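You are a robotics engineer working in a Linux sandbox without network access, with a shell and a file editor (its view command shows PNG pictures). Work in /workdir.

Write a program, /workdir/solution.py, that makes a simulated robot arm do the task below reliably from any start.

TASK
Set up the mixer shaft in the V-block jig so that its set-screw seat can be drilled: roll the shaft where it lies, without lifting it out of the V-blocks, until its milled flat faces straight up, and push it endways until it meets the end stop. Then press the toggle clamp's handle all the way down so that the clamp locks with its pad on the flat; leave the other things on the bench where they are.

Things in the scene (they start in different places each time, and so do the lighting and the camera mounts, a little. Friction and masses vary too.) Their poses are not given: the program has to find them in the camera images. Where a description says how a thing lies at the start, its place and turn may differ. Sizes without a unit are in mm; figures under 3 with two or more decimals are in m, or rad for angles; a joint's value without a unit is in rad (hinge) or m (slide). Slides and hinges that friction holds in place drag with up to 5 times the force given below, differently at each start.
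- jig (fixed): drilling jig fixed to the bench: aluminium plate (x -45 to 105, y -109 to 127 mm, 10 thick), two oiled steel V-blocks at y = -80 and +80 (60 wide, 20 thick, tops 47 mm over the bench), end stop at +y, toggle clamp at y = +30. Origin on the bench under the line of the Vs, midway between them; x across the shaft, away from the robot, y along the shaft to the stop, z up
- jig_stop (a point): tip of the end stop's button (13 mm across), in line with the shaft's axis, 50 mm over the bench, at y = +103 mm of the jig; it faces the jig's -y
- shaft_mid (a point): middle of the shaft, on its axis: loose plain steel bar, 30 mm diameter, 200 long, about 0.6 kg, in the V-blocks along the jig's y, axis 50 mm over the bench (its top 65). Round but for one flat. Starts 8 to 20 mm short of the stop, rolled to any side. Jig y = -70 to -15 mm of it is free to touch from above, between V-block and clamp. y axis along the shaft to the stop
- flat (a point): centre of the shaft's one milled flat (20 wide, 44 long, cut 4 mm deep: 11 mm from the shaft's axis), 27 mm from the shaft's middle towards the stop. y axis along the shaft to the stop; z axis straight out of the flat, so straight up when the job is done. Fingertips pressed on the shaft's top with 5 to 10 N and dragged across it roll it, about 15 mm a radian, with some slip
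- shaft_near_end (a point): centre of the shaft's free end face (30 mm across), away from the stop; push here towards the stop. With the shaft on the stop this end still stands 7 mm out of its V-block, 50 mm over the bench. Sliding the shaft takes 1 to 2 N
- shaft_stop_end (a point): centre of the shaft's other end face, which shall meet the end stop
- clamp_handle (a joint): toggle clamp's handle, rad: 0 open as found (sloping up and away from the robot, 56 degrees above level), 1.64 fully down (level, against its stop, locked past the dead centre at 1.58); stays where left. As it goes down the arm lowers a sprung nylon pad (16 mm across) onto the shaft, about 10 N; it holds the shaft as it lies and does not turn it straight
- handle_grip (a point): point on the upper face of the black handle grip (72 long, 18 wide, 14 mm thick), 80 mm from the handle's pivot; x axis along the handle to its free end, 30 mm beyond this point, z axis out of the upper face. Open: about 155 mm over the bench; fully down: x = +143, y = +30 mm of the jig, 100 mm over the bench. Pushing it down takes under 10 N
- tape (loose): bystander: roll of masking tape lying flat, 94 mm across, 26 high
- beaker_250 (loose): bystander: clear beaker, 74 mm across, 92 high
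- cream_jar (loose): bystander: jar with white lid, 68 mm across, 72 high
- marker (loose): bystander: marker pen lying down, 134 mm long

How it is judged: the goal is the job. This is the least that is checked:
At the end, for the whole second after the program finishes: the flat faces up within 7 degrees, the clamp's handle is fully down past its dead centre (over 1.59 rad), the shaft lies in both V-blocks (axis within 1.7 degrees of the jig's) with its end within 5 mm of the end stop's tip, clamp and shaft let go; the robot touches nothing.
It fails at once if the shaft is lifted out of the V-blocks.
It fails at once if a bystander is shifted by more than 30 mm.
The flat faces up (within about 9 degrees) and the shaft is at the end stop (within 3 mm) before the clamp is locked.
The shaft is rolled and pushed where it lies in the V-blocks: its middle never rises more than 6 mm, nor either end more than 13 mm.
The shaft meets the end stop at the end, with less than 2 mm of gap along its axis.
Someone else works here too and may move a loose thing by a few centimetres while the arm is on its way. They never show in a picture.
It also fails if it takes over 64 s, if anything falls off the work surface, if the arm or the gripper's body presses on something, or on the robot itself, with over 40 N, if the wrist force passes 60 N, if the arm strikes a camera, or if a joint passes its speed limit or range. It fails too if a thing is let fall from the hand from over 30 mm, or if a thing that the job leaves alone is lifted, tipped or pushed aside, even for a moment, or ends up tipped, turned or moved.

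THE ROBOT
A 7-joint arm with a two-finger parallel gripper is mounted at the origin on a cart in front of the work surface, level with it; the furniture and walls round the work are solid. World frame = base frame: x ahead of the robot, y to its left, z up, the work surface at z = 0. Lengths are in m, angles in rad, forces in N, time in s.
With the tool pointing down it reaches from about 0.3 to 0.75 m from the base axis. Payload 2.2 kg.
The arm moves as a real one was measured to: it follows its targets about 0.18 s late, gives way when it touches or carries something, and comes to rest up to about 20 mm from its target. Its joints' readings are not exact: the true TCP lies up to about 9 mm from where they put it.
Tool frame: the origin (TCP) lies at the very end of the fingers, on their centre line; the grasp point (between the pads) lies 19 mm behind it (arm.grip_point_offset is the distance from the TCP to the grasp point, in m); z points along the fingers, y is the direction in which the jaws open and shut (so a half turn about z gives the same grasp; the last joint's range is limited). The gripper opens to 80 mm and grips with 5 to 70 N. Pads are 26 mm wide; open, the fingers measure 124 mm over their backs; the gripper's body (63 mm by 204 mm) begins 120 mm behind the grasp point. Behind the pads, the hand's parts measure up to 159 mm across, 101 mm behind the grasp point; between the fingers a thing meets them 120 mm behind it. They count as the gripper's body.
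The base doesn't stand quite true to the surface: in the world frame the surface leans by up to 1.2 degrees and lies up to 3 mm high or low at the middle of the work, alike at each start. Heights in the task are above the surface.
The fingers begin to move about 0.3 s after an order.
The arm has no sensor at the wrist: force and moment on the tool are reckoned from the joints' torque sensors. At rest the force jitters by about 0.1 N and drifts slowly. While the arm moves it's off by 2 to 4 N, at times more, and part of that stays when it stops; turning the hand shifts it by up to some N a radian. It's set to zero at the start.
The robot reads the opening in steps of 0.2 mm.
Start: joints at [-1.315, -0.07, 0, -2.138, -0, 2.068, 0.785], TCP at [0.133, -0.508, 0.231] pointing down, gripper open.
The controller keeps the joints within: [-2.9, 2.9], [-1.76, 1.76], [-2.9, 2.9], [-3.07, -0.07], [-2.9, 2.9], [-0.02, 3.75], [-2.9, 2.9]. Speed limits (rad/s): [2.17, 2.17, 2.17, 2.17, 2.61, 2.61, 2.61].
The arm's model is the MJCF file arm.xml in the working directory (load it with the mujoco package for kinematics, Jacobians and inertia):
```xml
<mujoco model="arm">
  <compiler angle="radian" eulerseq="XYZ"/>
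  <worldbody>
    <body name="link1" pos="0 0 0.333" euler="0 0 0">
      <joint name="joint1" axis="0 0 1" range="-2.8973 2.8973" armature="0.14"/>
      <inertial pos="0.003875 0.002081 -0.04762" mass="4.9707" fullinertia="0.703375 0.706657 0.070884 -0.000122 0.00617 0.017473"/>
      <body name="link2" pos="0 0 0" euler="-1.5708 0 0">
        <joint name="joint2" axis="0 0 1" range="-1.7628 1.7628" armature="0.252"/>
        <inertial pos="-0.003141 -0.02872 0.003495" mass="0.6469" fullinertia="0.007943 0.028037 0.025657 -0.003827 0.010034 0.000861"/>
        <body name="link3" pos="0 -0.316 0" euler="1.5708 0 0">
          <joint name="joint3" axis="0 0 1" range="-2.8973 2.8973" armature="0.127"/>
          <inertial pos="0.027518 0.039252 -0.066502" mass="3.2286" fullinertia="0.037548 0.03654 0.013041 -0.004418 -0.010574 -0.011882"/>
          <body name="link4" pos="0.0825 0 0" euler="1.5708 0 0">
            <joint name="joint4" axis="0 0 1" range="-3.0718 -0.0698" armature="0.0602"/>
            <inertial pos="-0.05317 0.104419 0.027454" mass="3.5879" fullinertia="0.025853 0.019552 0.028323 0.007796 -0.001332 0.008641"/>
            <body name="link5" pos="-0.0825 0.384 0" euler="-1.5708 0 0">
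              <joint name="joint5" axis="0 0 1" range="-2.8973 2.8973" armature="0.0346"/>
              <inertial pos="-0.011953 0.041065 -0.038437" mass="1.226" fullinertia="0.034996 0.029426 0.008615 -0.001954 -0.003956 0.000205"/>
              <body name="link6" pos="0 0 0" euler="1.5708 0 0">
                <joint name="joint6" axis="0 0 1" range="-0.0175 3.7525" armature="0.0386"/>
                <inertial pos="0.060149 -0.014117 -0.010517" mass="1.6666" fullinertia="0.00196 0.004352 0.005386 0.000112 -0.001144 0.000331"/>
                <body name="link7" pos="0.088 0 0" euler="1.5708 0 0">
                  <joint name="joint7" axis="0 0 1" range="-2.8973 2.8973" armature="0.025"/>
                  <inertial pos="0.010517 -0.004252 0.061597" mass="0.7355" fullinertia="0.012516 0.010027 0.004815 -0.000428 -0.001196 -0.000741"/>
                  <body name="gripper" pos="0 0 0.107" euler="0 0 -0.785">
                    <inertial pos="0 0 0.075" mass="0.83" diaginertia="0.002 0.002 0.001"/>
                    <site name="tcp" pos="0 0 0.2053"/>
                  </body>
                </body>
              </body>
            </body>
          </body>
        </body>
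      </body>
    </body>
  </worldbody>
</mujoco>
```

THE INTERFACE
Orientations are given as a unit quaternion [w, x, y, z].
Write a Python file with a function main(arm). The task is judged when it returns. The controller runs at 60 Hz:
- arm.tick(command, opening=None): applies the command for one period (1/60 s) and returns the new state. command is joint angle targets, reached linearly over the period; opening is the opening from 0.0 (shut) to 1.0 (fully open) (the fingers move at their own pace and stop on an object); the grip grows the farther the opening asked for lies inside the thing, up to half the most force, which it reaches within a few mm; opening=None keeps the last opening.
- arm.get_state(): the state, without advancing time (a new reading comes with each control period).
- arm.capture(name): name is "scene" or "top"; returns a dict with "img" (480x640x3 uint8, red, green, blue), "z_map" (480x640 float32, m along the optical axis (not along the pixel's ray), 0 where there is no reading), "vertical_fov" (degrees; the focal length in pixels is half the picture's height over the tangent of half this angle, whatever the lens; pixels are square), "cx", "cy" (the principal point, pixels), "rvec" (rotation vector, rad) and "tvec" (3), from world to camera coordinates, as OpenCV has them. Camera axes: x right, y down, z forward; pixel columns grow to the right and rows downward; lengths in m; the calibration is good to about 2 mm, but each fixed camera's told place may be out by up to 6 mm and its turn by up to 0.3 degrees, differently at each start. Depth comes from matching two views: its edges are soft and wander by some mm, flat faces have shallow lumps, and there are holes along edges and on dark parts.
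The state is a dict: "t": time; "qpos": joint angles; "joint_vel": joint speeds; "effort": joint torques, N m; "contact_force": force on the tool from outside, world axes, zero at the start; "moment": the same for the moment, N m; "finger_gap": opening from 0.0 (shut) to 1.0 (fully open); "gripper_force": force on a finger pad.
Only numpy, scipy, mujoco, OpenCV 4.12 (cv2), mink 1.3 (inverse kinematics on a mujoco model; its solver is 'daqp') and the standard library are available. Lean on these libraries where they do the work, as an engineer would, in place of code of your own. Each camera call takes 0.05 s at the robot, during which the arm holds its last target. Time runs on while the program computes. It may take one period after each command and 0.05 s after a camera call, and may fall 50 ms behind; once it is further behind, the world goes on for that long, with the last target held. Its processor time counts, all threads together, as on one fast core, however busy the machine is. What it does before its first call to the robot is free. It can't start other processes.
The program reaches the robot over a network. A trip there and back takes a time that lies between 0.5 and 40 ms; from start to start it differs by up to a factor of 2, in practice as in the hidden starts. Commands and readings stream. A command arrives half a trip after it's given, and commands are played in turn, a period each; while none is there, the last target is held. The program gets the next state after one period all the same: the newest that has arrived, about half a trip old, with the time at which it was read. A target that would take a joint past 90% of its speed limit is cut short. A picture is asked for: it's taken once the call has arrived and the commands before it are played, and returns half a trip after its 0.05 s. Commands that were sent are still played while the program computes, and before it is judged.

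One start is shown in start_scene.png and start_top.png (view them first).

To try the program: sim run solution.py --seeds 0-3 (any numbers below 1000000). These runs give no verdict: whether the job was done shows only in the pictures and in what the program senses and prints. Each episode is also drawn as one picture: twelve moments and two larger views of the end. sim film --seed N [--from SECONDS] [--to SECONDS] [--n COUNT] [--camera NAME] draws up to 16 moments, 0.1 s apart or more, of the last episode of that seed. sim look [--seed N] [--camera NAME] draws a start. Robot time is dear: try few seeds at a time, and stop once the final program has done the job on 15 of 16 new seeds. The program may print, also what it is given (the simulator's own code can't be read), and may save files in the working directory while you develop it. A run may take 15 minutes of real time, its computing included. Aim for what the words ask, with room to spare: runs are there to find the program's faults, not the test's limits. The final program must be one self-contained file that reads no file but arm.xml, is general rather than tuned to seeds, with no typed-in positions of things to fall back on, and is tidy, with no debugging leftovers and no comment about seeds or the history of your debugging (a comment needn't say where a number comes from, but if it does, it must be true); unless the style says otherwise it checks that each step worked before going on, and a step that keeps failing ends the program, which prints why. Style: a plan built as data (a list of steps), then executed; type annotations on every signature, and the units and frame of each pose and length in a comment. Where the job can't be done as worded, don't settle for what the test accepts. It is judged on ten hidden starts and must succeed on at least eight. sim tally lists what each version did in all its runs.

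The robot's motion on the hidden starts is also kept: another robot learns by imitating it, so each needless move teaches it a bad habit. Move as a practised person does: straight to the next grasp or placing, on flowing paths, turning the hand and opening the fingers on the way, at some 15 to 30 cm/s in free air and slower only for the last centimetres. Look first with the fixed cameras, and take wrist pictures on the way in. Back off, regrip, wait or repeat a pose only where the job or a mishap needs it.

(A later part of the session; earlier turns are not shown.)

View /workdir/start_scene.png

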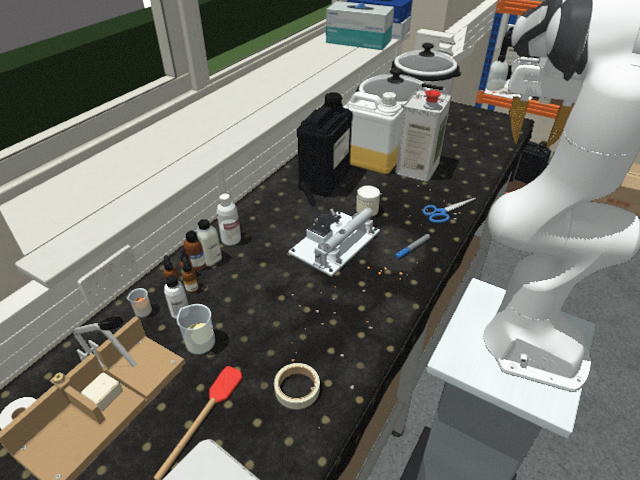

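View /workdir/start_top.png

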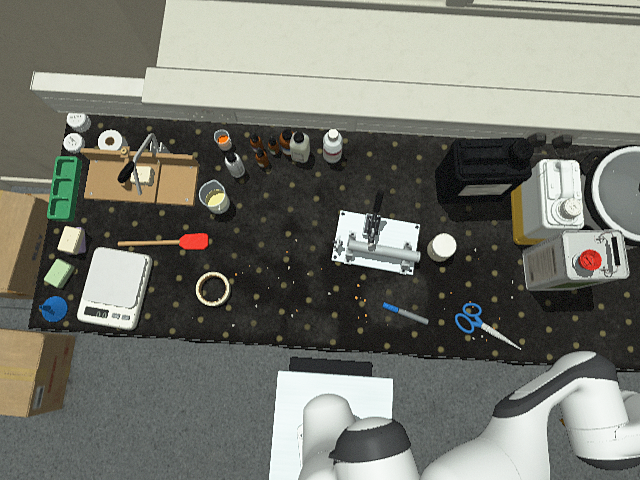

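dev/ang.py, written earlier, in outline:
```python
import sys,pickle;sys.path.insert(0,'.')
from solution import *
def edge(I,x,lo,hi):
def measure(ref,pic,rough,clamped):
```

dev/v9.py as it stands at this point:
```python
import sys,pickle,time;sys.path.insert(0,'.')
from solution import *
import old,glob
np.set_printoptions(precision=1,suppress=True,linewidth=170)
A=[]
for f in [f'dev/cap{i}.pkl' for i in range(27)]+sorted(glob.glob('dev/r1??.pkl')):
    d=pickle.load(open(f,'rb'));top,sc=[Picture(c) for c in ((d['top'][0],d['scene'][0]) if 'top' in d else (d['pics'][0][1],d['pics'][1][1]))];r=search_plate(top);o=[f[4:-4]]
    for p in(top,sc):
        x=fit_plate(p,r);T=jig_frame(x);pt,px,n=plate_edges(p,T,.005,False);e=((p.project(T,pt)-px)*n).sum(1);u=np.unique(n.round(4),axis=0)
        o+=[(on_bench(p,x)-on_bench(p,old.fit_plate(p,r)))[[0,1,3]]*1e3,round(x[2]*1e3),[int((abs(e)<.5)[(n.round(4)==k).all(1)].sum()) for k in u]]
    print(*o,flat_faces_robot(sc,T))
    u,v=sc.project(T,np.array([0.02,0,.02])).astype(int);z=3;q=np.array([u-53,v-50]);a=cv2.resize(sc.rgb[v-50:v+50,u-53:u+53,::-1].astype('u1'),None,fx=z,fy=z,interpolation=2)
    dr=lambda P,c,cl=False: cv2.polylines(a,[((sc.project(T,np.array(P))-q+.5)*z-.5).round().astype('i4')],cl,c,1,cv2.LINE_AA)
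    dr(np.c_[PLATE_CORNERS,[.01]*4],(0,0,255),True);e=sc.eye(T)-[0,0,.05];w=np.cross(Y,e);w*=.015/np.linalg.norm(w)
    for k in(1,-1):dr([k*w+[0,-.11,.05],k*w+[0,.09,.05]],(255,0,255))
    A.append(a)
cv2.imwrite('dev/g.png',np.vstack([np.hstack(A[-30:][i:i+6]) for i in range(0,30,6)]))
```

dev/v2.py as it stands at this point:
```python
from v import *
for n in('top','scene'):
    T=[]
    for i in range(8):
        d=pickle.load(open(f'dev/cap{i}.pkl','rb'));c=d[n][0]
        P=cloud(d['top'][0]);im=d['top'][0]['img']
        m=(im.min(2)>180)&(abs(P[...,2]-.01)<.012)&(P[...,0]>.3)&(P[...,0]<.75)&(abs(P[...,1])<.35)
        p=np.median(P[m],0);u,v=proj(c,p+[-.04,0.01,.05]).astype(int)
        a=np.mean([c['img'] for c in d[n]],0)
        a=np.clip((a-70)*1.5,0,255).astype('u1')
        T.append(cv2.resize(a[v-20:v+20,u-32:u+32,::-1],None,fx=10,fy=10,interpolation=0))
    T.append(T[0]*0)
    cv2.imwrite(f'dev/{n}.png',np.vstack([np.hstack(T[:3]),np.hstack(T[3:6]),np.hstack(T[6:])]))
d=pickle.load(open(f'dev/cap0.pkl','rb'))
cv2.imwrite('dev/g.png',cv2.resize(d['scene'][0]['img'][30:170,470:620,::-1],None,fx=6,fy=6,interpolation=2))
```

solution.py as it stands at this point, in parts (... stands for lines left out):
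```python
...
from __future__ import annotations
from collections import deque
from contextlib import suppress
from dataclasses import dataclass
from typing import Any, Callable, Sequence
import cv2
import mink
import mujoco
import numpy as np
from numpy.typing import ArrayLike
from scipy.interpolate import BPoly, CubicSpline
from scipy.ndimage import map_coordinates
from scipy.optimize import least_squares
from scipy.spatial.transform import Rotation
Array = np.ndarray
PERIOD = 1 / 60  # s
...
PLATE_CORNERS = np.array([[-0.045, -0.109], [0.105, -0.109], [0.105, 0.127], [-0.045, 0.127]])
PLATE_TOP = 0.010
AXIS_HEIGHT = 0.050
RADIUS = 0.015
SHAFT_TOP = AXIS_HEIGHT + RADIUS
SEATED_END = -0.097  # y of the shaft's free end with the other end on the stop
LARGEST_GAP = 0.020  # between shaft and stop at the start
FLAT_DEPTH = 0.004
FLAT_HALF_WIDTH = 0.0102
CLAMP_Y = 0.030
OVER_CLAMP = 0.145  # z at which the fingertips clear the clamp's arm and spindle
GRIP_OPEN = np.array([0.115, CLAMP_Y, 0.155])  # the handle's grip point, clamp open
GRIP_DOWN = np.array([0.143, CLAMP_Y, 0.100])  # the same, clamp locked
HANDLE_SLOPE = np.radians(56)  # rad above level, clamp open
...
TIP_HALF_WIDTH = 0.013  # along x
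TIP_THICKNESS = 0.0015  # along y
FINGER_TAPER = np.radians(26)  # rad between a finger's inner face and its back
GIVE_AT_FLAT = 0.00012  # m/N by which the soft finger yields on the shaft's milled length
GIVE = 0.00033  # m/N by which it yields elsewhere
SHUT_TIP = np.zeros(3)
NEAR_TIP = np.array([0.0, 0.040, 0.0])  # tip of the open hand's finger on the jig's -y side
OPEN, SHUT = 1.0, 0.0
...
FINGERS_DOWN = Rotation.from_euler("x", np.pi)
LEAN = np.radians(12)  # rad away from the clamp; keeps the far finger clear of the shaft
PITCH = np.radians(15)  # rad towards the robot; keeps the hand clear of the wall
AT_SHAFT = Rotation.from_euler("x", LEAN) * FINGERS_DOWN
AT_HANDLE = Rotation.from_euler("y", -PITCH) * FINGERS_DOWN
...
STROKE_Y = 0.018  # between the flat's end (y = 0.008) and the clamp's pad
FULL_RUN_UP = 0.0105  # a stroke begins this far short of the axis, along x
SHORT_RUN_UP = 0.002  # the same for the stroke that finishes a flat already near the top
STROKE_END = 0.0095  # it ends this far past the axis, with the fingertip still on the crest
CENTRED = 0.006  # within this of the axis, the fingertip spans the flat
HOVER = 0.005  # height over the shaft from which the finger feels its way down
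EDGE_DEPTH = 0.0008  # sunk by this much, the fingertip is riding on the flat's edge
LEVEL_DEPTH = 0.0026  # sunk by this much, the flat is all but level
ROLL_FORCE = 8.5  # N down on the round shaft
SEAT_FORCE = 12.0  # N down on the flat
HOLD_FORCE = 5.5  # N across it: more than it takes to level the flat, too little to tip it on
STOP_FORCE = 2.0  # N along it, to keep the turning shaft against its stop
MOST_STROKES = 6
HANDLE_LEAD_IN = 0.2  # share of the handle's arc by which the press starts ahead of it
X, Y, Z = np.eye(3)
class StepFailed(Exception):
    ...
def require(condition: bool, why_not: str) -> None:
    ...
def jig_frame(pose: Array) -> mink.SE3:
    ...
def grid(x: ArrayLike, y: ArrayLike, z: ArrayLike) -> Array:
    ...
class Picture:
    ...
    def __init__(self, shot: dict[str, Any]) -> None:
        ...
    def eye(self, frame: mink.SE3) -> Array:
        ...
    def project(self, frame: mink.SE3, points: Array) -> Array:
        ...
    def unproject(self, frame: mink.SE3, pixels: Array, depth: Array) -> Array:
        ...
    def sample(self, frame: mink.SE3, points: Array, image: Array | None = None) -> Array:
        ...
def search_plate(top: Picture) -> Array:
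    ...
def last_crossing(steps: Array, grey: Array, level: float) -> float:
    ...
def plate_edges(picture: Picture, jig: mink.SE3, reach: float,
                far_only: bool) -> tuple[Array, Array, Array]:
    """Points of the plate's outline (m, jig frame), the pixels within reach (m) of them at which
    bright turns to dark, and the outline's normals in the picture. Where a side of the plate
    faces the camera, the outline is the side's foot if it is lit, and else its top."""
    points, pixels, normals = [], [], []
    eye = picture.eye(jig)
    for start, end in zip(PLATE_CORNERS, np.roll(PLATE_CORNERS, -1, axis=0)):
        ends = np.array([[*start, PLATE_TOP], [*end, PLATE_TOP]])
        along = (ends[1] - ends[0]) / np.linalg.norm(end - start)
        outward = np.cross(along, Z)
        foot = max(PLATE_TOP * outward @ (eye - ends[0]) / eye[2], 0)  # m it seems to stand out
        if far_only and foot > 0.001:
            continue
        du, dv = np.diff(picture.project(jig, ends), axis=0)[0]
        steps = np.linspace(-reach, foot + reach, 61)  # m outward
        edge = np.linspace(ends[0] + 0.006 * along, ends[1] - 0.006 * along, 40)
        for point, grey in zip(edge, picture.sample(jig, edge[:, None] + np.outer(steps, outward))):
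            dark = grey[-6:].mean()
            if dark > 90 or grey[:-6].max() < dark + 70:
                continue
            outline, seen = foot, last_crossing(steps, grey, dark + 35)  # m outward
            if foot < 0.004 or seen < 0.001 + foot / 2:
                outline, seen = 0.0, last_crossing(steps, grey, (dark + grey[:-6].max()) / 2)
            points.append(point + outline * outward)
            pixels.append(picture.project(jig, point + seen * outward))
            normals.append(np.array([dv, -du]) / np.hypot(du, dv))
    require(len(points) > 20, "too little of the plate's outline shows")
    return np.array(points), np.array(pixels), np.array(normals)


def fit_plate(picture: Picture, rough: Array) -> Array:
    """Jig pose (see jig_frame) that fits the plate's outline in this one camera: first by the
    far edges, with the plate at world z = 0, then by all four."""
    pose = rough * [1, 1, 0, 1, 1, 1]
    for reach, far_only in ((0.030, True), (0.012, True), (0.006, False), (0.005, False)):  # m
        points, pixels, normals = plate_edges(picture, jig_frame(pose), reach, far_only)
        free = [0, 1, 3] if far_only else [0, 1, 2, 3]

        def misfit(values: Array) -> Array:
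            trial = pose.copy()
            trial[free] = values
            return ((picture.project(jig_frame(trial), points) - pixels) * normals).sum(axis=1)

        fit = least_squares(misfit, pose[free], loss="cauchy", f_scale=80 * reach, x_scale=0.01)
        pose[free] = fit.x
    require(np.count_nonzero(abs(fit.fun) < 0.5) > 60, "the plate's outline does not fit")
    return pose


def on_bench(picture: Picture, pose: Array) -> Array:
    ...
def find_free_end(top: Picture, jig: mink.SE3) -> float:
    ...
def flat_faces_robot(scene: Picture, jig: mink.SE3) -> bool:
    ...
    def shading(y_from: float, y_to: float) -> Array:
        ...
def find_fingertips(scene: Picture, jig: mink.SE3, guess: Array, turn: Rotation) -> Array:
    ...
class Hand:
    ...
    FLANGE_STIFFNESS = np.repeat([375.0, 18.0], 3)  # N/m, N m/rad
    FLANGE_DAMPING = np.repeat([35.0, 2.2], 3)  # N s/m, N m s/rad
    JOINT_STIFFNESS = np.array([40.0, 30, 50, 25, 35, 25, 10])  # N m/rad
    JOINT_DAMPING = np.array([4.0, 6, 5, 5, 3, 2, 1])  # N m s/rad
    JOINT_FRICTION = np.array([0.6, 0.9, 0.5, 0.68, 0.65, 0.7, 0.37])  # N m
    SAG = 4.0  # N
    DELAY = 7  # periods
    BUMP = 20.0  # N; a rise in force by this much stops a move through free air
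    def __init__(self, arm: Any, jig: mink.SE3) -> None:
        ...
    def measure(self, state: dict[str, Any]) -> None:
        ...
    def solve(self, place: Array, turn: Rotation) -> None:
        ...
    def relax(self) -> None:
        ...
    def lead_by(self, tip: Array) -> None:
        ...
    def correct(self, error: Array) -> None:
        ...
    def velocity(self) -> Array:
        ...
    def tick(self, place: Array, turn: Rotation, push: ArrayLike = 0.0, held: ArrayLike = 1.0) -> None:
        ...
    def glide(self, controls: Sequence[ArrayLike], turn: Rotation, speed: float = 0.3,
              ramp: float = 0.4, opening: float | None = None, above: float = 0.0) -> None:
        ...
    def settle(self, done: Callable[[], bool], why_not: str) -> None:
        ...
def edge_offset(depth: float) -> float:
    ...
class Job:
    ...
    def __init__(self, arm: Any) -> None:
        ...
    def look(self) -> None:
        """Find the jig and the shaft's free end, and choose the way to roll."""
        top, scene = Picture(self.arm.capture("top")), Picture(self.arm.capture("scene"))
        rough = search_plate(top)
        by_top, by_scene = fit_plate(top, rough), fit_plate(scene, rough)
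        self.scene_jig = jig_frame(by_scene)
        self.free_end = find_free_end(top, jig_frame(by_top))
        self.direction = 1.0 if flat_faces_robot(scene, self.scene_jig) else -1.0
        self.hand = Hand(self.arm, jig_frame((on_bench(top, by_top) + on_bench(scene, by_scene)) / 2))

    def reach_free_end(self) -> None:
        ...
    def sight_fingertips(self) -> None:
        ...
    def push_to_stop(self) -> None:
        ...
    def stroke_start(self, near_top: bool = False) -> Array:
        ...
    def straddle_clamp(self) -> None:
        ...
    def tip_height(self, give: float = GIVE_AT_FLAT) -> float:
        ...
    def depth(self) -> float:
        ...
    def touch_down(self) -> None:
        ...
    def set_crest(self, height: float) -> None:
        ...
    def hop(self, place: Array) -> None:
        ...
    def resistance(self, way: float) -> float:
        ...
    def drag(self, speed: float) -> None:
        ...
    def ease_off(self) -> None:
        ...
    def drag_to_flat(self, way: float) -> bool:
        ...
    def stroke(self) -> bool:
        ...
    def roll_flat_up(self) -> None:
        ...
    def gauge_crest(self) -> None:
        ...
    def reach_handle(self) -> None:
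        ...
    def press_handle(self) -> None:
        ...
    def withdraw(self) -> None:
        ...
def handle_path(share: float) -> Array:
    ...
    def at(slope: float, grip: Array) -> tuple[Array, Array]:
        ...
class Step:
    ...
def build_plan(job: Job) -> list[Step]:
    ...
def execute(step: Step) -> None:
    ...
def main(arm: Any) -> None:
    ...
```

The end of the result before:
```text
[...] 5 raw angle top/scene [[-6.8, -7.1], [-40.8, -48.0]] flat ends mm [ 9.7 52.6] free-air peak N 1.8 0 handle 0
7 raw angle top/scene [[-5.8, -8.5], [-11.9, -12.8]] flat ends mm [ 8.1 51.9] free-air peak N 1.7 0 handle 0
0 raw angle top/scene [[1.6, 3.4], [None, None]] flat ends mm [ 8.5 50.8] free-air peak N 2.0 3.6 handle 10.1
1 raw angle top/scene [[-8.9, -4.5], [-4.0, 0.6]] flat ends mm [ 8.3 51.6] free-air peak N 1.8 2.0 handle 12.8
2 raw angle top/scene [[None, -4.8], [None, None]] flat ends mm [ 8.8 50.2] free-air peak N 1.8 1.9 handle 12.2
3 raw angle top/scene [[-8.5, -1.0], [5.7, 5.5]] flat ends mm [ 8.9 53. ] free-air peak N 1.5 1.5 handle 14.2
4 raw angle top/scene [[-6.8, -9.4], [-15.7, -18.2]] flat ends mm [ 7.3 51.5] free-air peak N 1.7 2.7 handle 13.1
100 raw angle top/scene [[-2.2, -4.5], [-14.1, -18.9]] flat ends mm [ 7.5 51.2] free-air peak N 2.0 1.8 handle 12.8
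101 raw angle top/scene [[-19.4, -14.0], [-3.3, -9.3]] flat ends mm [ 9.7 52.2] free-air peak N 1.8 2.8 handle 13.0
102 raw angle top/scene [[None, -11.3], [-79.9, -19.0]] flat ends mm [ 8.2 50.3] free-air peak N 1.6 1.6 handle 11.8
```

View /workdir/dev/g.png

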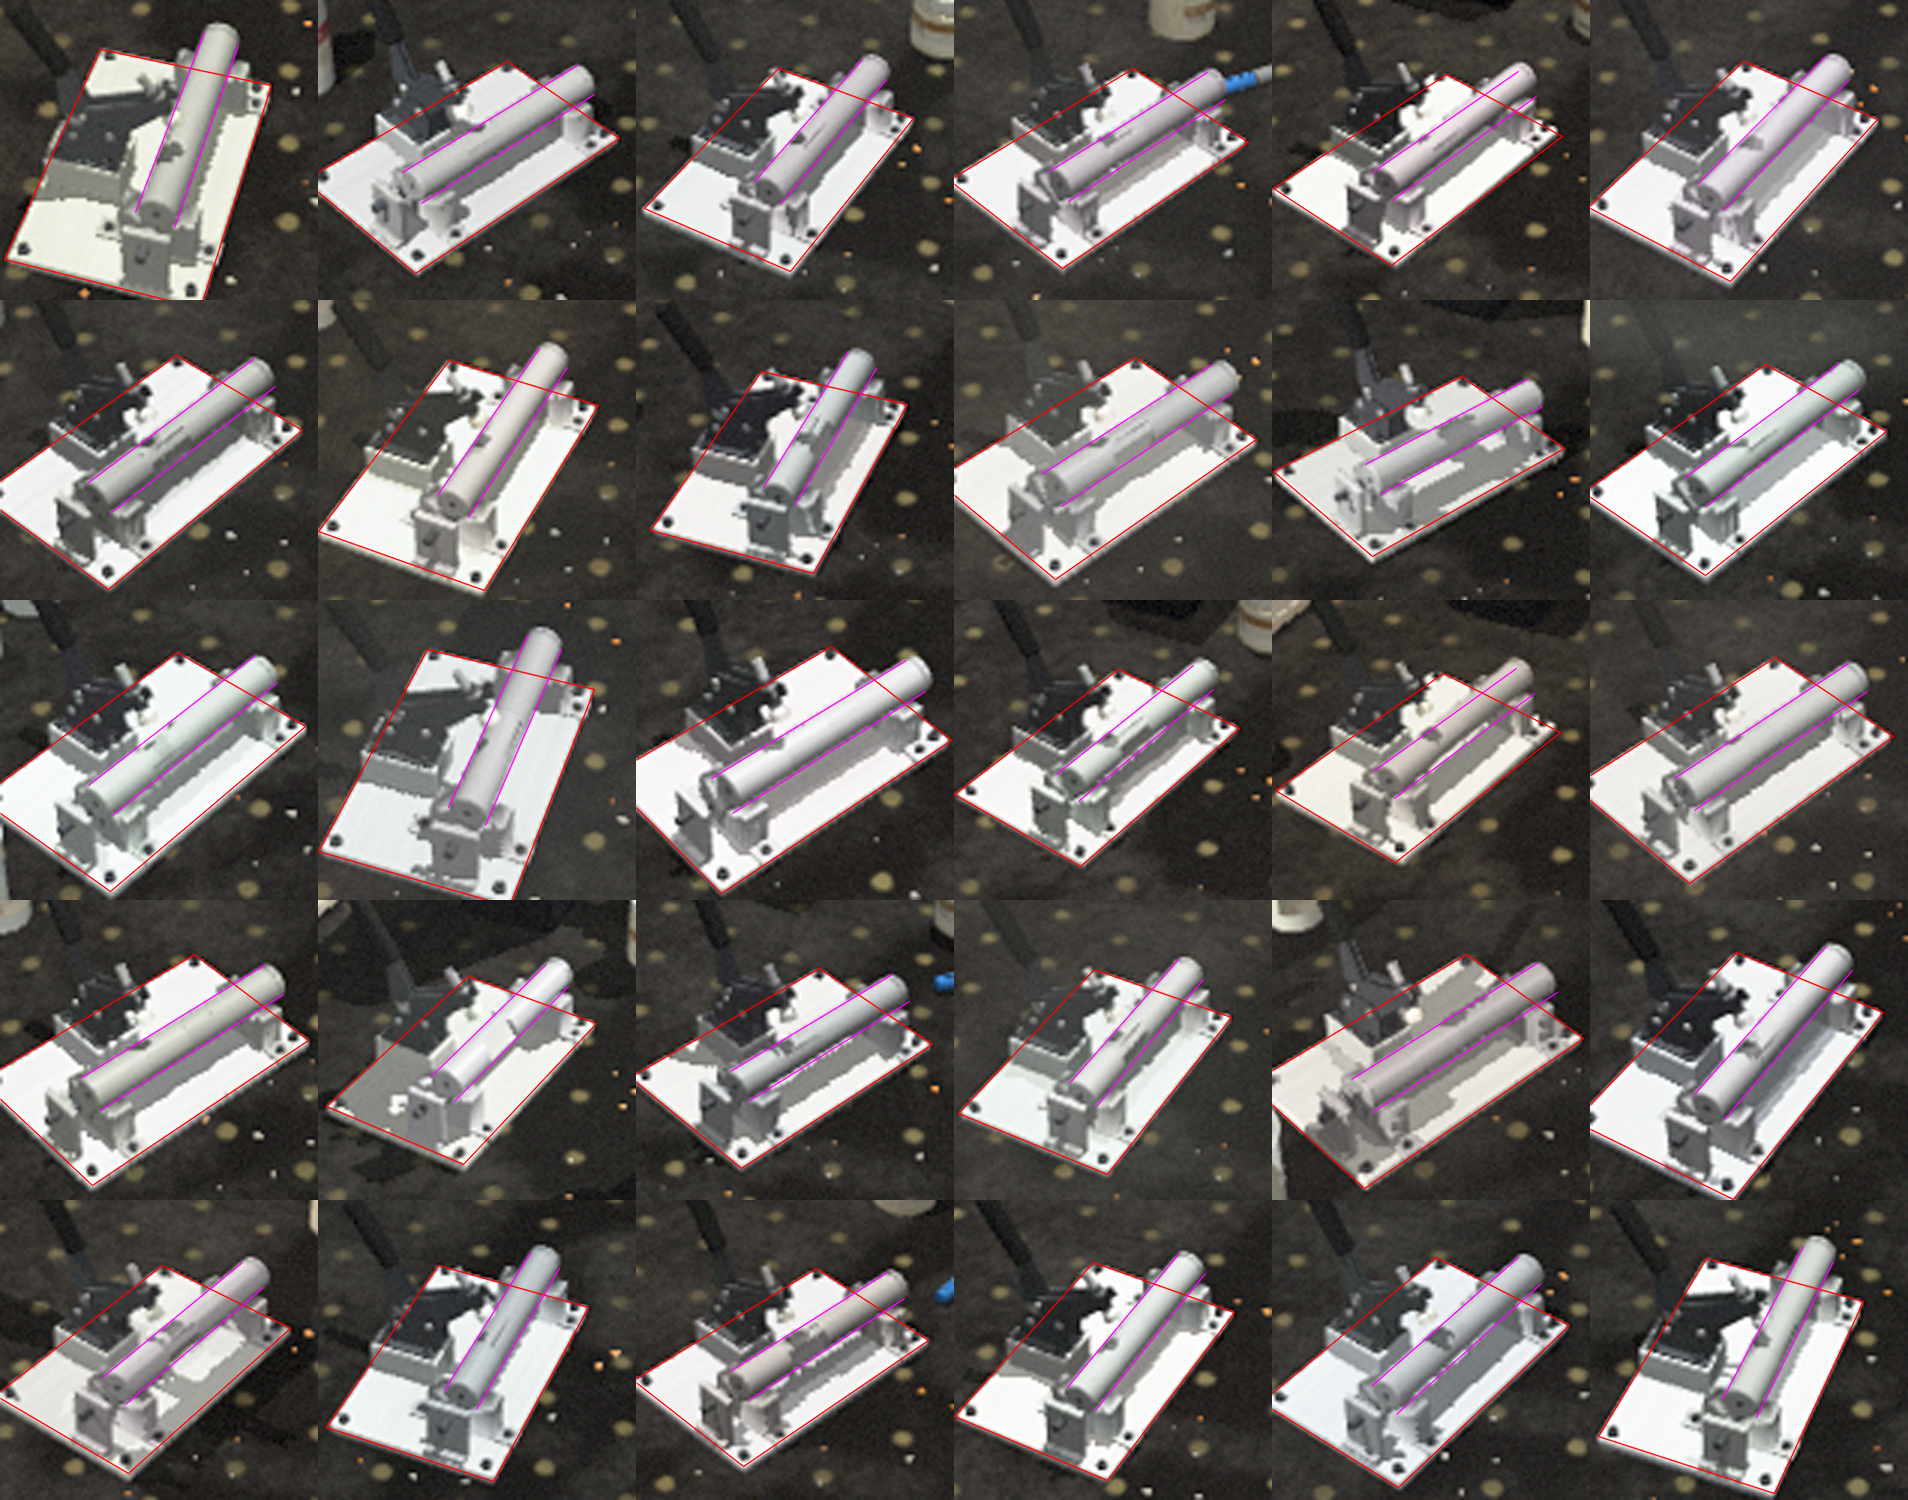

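```bash
cd /workdir; python - <<'E'
s=open('solution.py').read()
def rep(a,b):
    global s
    assert s.count(a)==1,a
    s=s.replace(a,b)
rep("free = [0, 1, 3] if far_only","free = [0, 1] if far_only")
rep("far edges, with the plate at world z = 0, then by all four.","far edges, with the rough yaw and the plate at world z = 0, then by all four.")
rep("""        rough = search_plate(top)
        by_top, by_scene = fit_plate(top, rough), fit_plate(scene, rough)
""","""        by_top = fit_plate(top, search_plate(top))
        by_scene = fit_plate(scene, by_top)
""")
open('solution.py','w').write(s)
s=open('dev/v9.py').read()
rep("x=fit_plate(p,r);","x=fit_plate(p,r if p is top else x);")
open('dev/v9.py','w').write(s)
E
python dev/v9.py
```

View /workdir/dev/g.png

```text
cap0 [-0.1  0.   0.3] 0 [40, 32, 34, 40] [-2.7  2.1 -0.4] 6 [17, 40, 22, 39] True
cap1 [0.3 0.1 0.1] -6 [32, 34, 32, 38] [-0.9  2.4 -0.3] 0 [34, 17, 25, 23] False
cap2 [-0.2  0.1  0.4] 1 [40, 29, 33, 38] [-2.9  2.1 -0.1] 3 [16, 39, 21, 40] False
cap3 [-0.   0.  -0.4] -2 [31, 31, 32, 37] [-0.1 -0.1 -0. ] -7 [37, 17, 39, 18] False
cap4 [-0.  -0.   0.6] -8 [29, 32, 33, 37] [-0.4  0.3 -6. ] -7 [33, 15, 17, 40] False
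cap5 [-0.3  0.   0.9] -9 [31, 32, 34, 34] [-2.9  2.4  2.5] 8 [40, 15, 30, 14] False
cap6 [-0.   0.  -0.4] -1 [28, 32, 33, 39] [ 0.  -0.   0.2] -6 [40, 14, 40, 15] False
cap7 [-0.  0.  0.] -2 [37, 32, 32, 40] [-2.7  1.8  0.4] -2 [38, 15, 18, 35] True
cap8 [-0.2 -0.  -0.3] 0 [31, 34, 31, 36] [-1.4 -0.8 -0.4] 4 [36, 17, 40, 22] False
cap9 [-0.2 -0.1  0.4] -3 [31, 34, 32, 38] [-1.7  2.3  1.8] 3 [37, 16, 29, 18] True
cap10 [ 0.1 -0.  -0.1] -5 [31, 32, 34, 39] [ 0.  -0.   0.1] -4 [40, 18, 19, 40] True
cap11 [-0.3  0.1  0.2] -3 [40, 30, 30, 34] [ 0.1 -0.   1.3] -2 [12, 37, 20, 39] False
cap12 [-0.2  0.   0.5] -2 [31, 31, 34, 40] [ 0.   0.1 -0.6] -6 [38, 15, 40, 18] False
cap13 [ 0.1  0.6 -0.7] 1 [40, 33, 33, 27] [ 0.  -0.   0.2] -4 [38, 17, 30, 20] False
cap14 [0.2 0.1 0.1] -2 [31, 34, 30, 38] [-1.2  2.4  0.2] 2 [35, 18, 29, 21] True
cap15 [ 0.3  0.3 -0.3] -3 [31, 32, 32, 27] [-2.1  1.6 -0.6] -1 [18, 38, 23, 33] False
cap16 [-0.3  0.   0.6] -2 [30, 31, 34, 33] [-2.4  2.5  0.7] -2 [40, 16, 28, 17] True
cap17 [-0.5  0.  -0.5] -8 [31, 32, 34, 37] [ -2.4   0.5 -14.1] -3 [34, 14, 38, 14] True
cap18 [ 0.2  0.7 -0.4] -7 [40, 32, 34, 31] [-2.7  2.  -1.1] 3 [40, 18, 18, 39] False
cap19 [0.1 0.5 0.3] -6 [39, 32, 33, 28] [-2.6  0.4 -2.2] -1 [19, 33, 21, 37] False
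cap20 [-0.2 -0.1  0.8] 4 [31, 34, 27, 37] [-0.  -0.1  0.3] 2 [39, 15, 40, 13] True
cap21 [-0.1  0.  -0. ] 0 [40, 32, 34, 37] [-2.1  1.4  6.4] 6 [13, 38, 18, 27] False
cap22 [-0.2 -0.  -0.4] 0 [35, 33, 32, 38] [-2.2  2.5  1.8] 0 [37, 17, 27, 16] True
cap23 [ 0.1  0.6 -0.1] 1 [40, 32, 34, 26] [ 0.1  1.6 -7.9] -2 [14, 35, 19, 16] False
cap24 [ 0.1  0.  -1. ] -5 [39, 30, 32, 33] [-2.  -0.5 -1. ] 0 [35, 17, 40, 17] False
cap25 [-0.3 -0.   0.4] -7 [31, 35, 27, 38] [ 0.5  2.7 -1.2] 3 [40, 14, 34, 8] True
cap26 [0.1 0.  0.2] -5 [31, 30, 33, 35] [-1.4  2.8 -0.2] 0 [38, 16, 29, 21] False
r100 [-0.1  0.   0.1] -8 [30, 32, 32, 37] [-0.1 -0.1  2.2] -6 [35, 15, 18, 40] True
r101 [-0.1 -0.   0.3] -5 [32, 33, 32, 35] [-1.9  1.8  1.8] 4 [40, 17, 30, 19] False
r102 [ 0.2 -0.  -0. ] -1 [31, 32, 33, 39] [-1.7  2.2 -0.9] 4 [36, 15, 40, 18] False
r103 [ 0.2  0.1 -0.5] -6 [31, 33, 32, 38] [  2.1 -11.9  -1. ] -2 [33, 19, 36, 24] True
```

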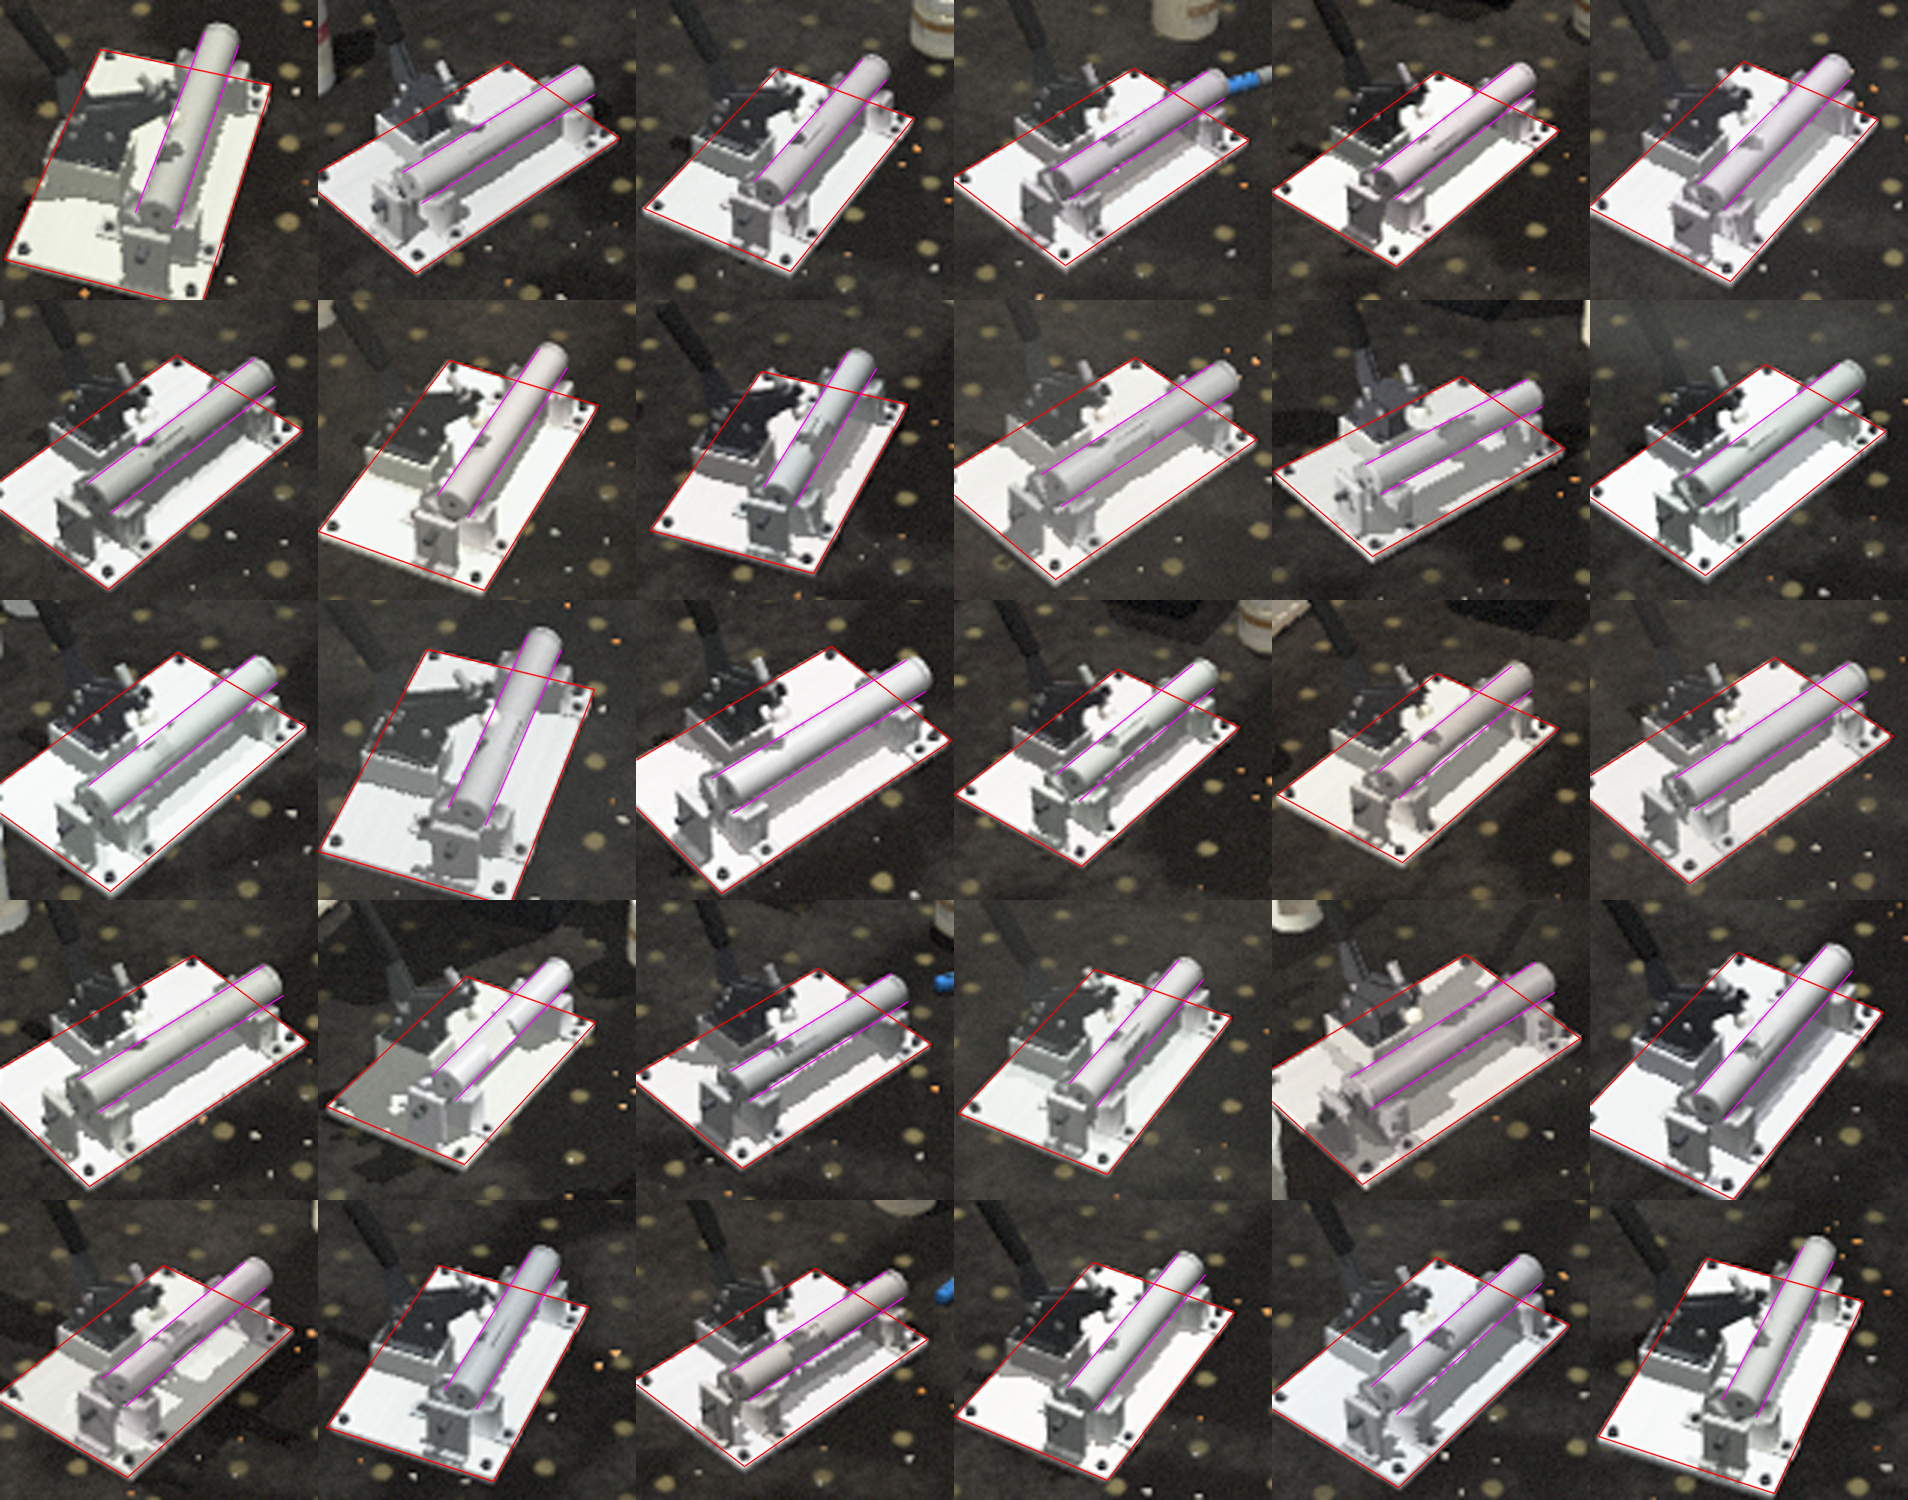

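```bash
cd /workdir; sed 's/if foot < 0.004 or seen < 0.001 + foot \/ 2:/if foot < 0.001:/' solution.py > dev/sol2.py; cat > dev/v10.py <<'E'
import sys,pickle,glob;sys.path.insert(0,'.')
from ang import *
import old,sol2,solution
np.set_printoptions(precision=1,suppress=True,linewidth=170);R=[]
for f in [f'dev/cap{i}.pkl' for i in range(27)]+sorted(glob.glob('dev/r1??.pkl')):
    d=pickle.load(open(f,'rb'));top,sc=[Picture(c) for c in ((d['top'][0],d['scene'][0]) if 'top' in d else (d['pics'][0][1],d['pics'][1][1]))];r=search_plate(top);o=[]
    for m in(old,solution,sol2):
        a=m.fit_plate(top,r);x=m.fit_plate(sc,r if m is old else a);T=jig_frame(x);e=sc.eye(T)-[0,0,.05];u=np.cross(Y,e);u/=np.linalg.norm(u);s=np.linspace(-.024,.024,193)
        prof=lambda a,b:sc.sample(T,s[:,None,None]*u+np.linspace(a,b,24)[None,:,None]*Y+.05*Z).mean(1)
        p=prof(-.108,-.098);pt,px,n=m.plate_edges(sc,T,.005,*([] if m is old else [False]))
        o+=[edge(p,s,.009,.021)*1e3,edge(prof(-.04,-.01),s,.009,.021)*1e3,(x[3]-a[3])*1e3,x[2]*1e3,(abs(((sc.project(T,pt)-px)*n).sum(1))<.4).sum()]
    R.append(o);print(f[4:-4],np.array(o),m.flat_faces_robot(sc,T))
R=np.array(R);print(np.median(R,0),'\n',R.std(0))
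E
python dev/v10.py
```

```text
cap0 [ 14.8  15.2  -0.6  -9.8 111.   16.   16.8  -1.4   5.8 117.   14.8  15.2  -0.7  -9.9 110. ] True
cap1 [ 15.1  15.9  -0.4  -8.5 104.   15.1  16.   -0.7  -0.5  95.   15.1  15.9  -0.1  -8.4 103. ] False
cap2 [ 14.8  15.8   1.1 -13.3 107.   16.4  17.3   0.6   3.3 115.   14.9  15.8  -0.1 -13.4 107. ] False
cap3 [ 15.3  19.1  -2.6  -7.  104.   15.4  19.1  -2.2  -7.  107.   15.3  19.1  -2.2  -7.1 107. ] False
cap4 [ 14.9  15.6   8.7  -7.6 103.   15.8  16.1   2.1  -7.1 102.   14.7  15.5  10.2  -7.7 106. ] False
cap5 [ 15.2  15.5   3.4 -11.9  97.   16.2  16.9   5.    7.6  98.   15.2  15.6   2.6 -11.8 104. ] False
cap6 [ 14.6  17.5  -2.2  -5.8 108.   14.5  17.5  -1.6  -5.9 108.   14.5  17.5  -2.   -5.8 108. ] False
cap7 [ 14.4  15.3  -2.3 -18.2  99.   15.9  16.8  -1.9  -1.8 104.   14.5  15.3  -2.5 -18.5 104. ] True
cap8 [ 14.4  20.8   1.   -1.3 116.   15.6  18.8   0.9   4.3 111.   14.5  20.8   1.1  -1.4 116. ] False
cap9 [ 14.6  20.2  -0.5 -10.  103.   15.   20.5   0.8   3.2  94.   14.6  20.2  -0.6 -10.4 105. ] True
cap10 [ 14.4  15.2  -2.   -4.  117.   14.4  15.2  -1.8  -4.1 116.   14.4  15.2  -1.8  -4.1 116. ] True
cap11 [ 15.1  14.1   0.7  -2.3 104.   14.9  14.    1.8  -2.5 105.   15.   14.    1.6  -2.5 105. ] False
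cap12 [ 15.   14.9   3.4  -5.6 107.   15.1  15.    2.3  -6.2 108.   15.   14.9   3.2  -5.7 106. ] False
cap13 [ 14.8  15.6   2.2  -3.6 105.   14.8  15.6   3.1  -3.7 103.   14.8  15.6   3.   -3.7 103. ] False
cap14 [ 14.5  19.9  -2.8  -7.9 110.   14.8  20.   -2.7   2.2  98.   14.4  19.8  -1.8  -8.  109. ] True
cap15 [ 14.7  15.7  -5.6 -12.4 112.   16.   17.   -5.9  -0.5 108.   14.8  15.7  -5.8 -12.5 113. ] False
cap16 [ 15.5  15.9  -8.  -21.9  99.   16.5   9.3  -7.9  -2.2  98.   15.3  15.8  -6.3 -21.7 102. ] True
cap17 [ 15.3  15.5   5.   -5.  108.   18.1  17.6  -8.6  -3.4  93.   15.2  15.5   6.   -5.  105. ] True
cap18 [ 14.7  15.2  -2.5 -12.5 112.   16.3  16.9  -3.2   2.8 113.   14.6  15.2  -1.6 -12.6 112. ] False
cap19 [ 15.   15.1   2.6  -5.3 103.   16.7  17.    0.1  -0.8 101.   15.   15.1   2.2  -5.4 103. ] False
cap20 [ 15.2  16.1  -7.2   1.8 105.   15.2  16.2  -7.6   1.7 103.   15.   16.1  -6.2   1.8 103. ] True
cap21 [ 14.8  15.1  -2.4  -8.3 108.   15.3  16.1   4.1   6.   92.   14.8  15.1  -1.6  -8.3 111. ] False
cap22 [ 15.1  18.2  -2.  -17.7 104.   15.9  18.9   0.1   0.2  93.   15.   18.2  -1.8 -18.  104. ] True
cap23 [15.2 15.6  3.4 -8.3 92.  15.7 15.6 -4.4 -1.7 68.  15.1 15.5  4.5 -8.1 93. ] False
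cap24 [ 14.7  19.3  -1.   -5.7 105.   16.2  20.2  -1.   -0.4 105.   14.7  19.3  -1.5  -5.7 102. ] False
cap25 [ 15.9  16.6 -11.2  -9.4 108.   15.1  14.8 -12.7   2.5  90.   15.9  16.6 -11.5  -9.5 106. ] True
cap26 [ 14.8  17.6   5.7 -12.3 109.   15.3  18.1   5.3  -0.2  97.   14.7  17.6   6.2 -12.3 107. ] False
r100 [ 14.5  14.7  -5.6  -6.2 109.   14.4  14.7  -3.6  -5.9 107.   14.3  14.6  -4.6  -6.5 107. ] True
r101 [ 14.8  20.    0.6 -10.7 109.   15.4  20.4   2.1   4.2 102.   14.8  20.    0.5 -10.5 111. ] False
r102 [ 15.   16.8   0.5 -11.9 106.   16.   17.7  -0.4   3.7 107.   15.1  16.9   0.2 -11.8 106. ] False
r103 [ 15.1  19.8   1.5  -4.9  59.   15.1  20.2   1.   -2.1 110.   14.8  20.    0.3  -4.5 110. ] True
[ 14.8  15.8  -0.5  -8.3 106.   15.4  16.9  -0.7  -0.5 103.   14.8  15.8  -0.6  -8.1 106. ] 
 [0.3 1.9 4.1 5.  9.8 0.8 2.3 4.1 4.  9.5 0.3 1.9 4.1 5.  4.5]
```

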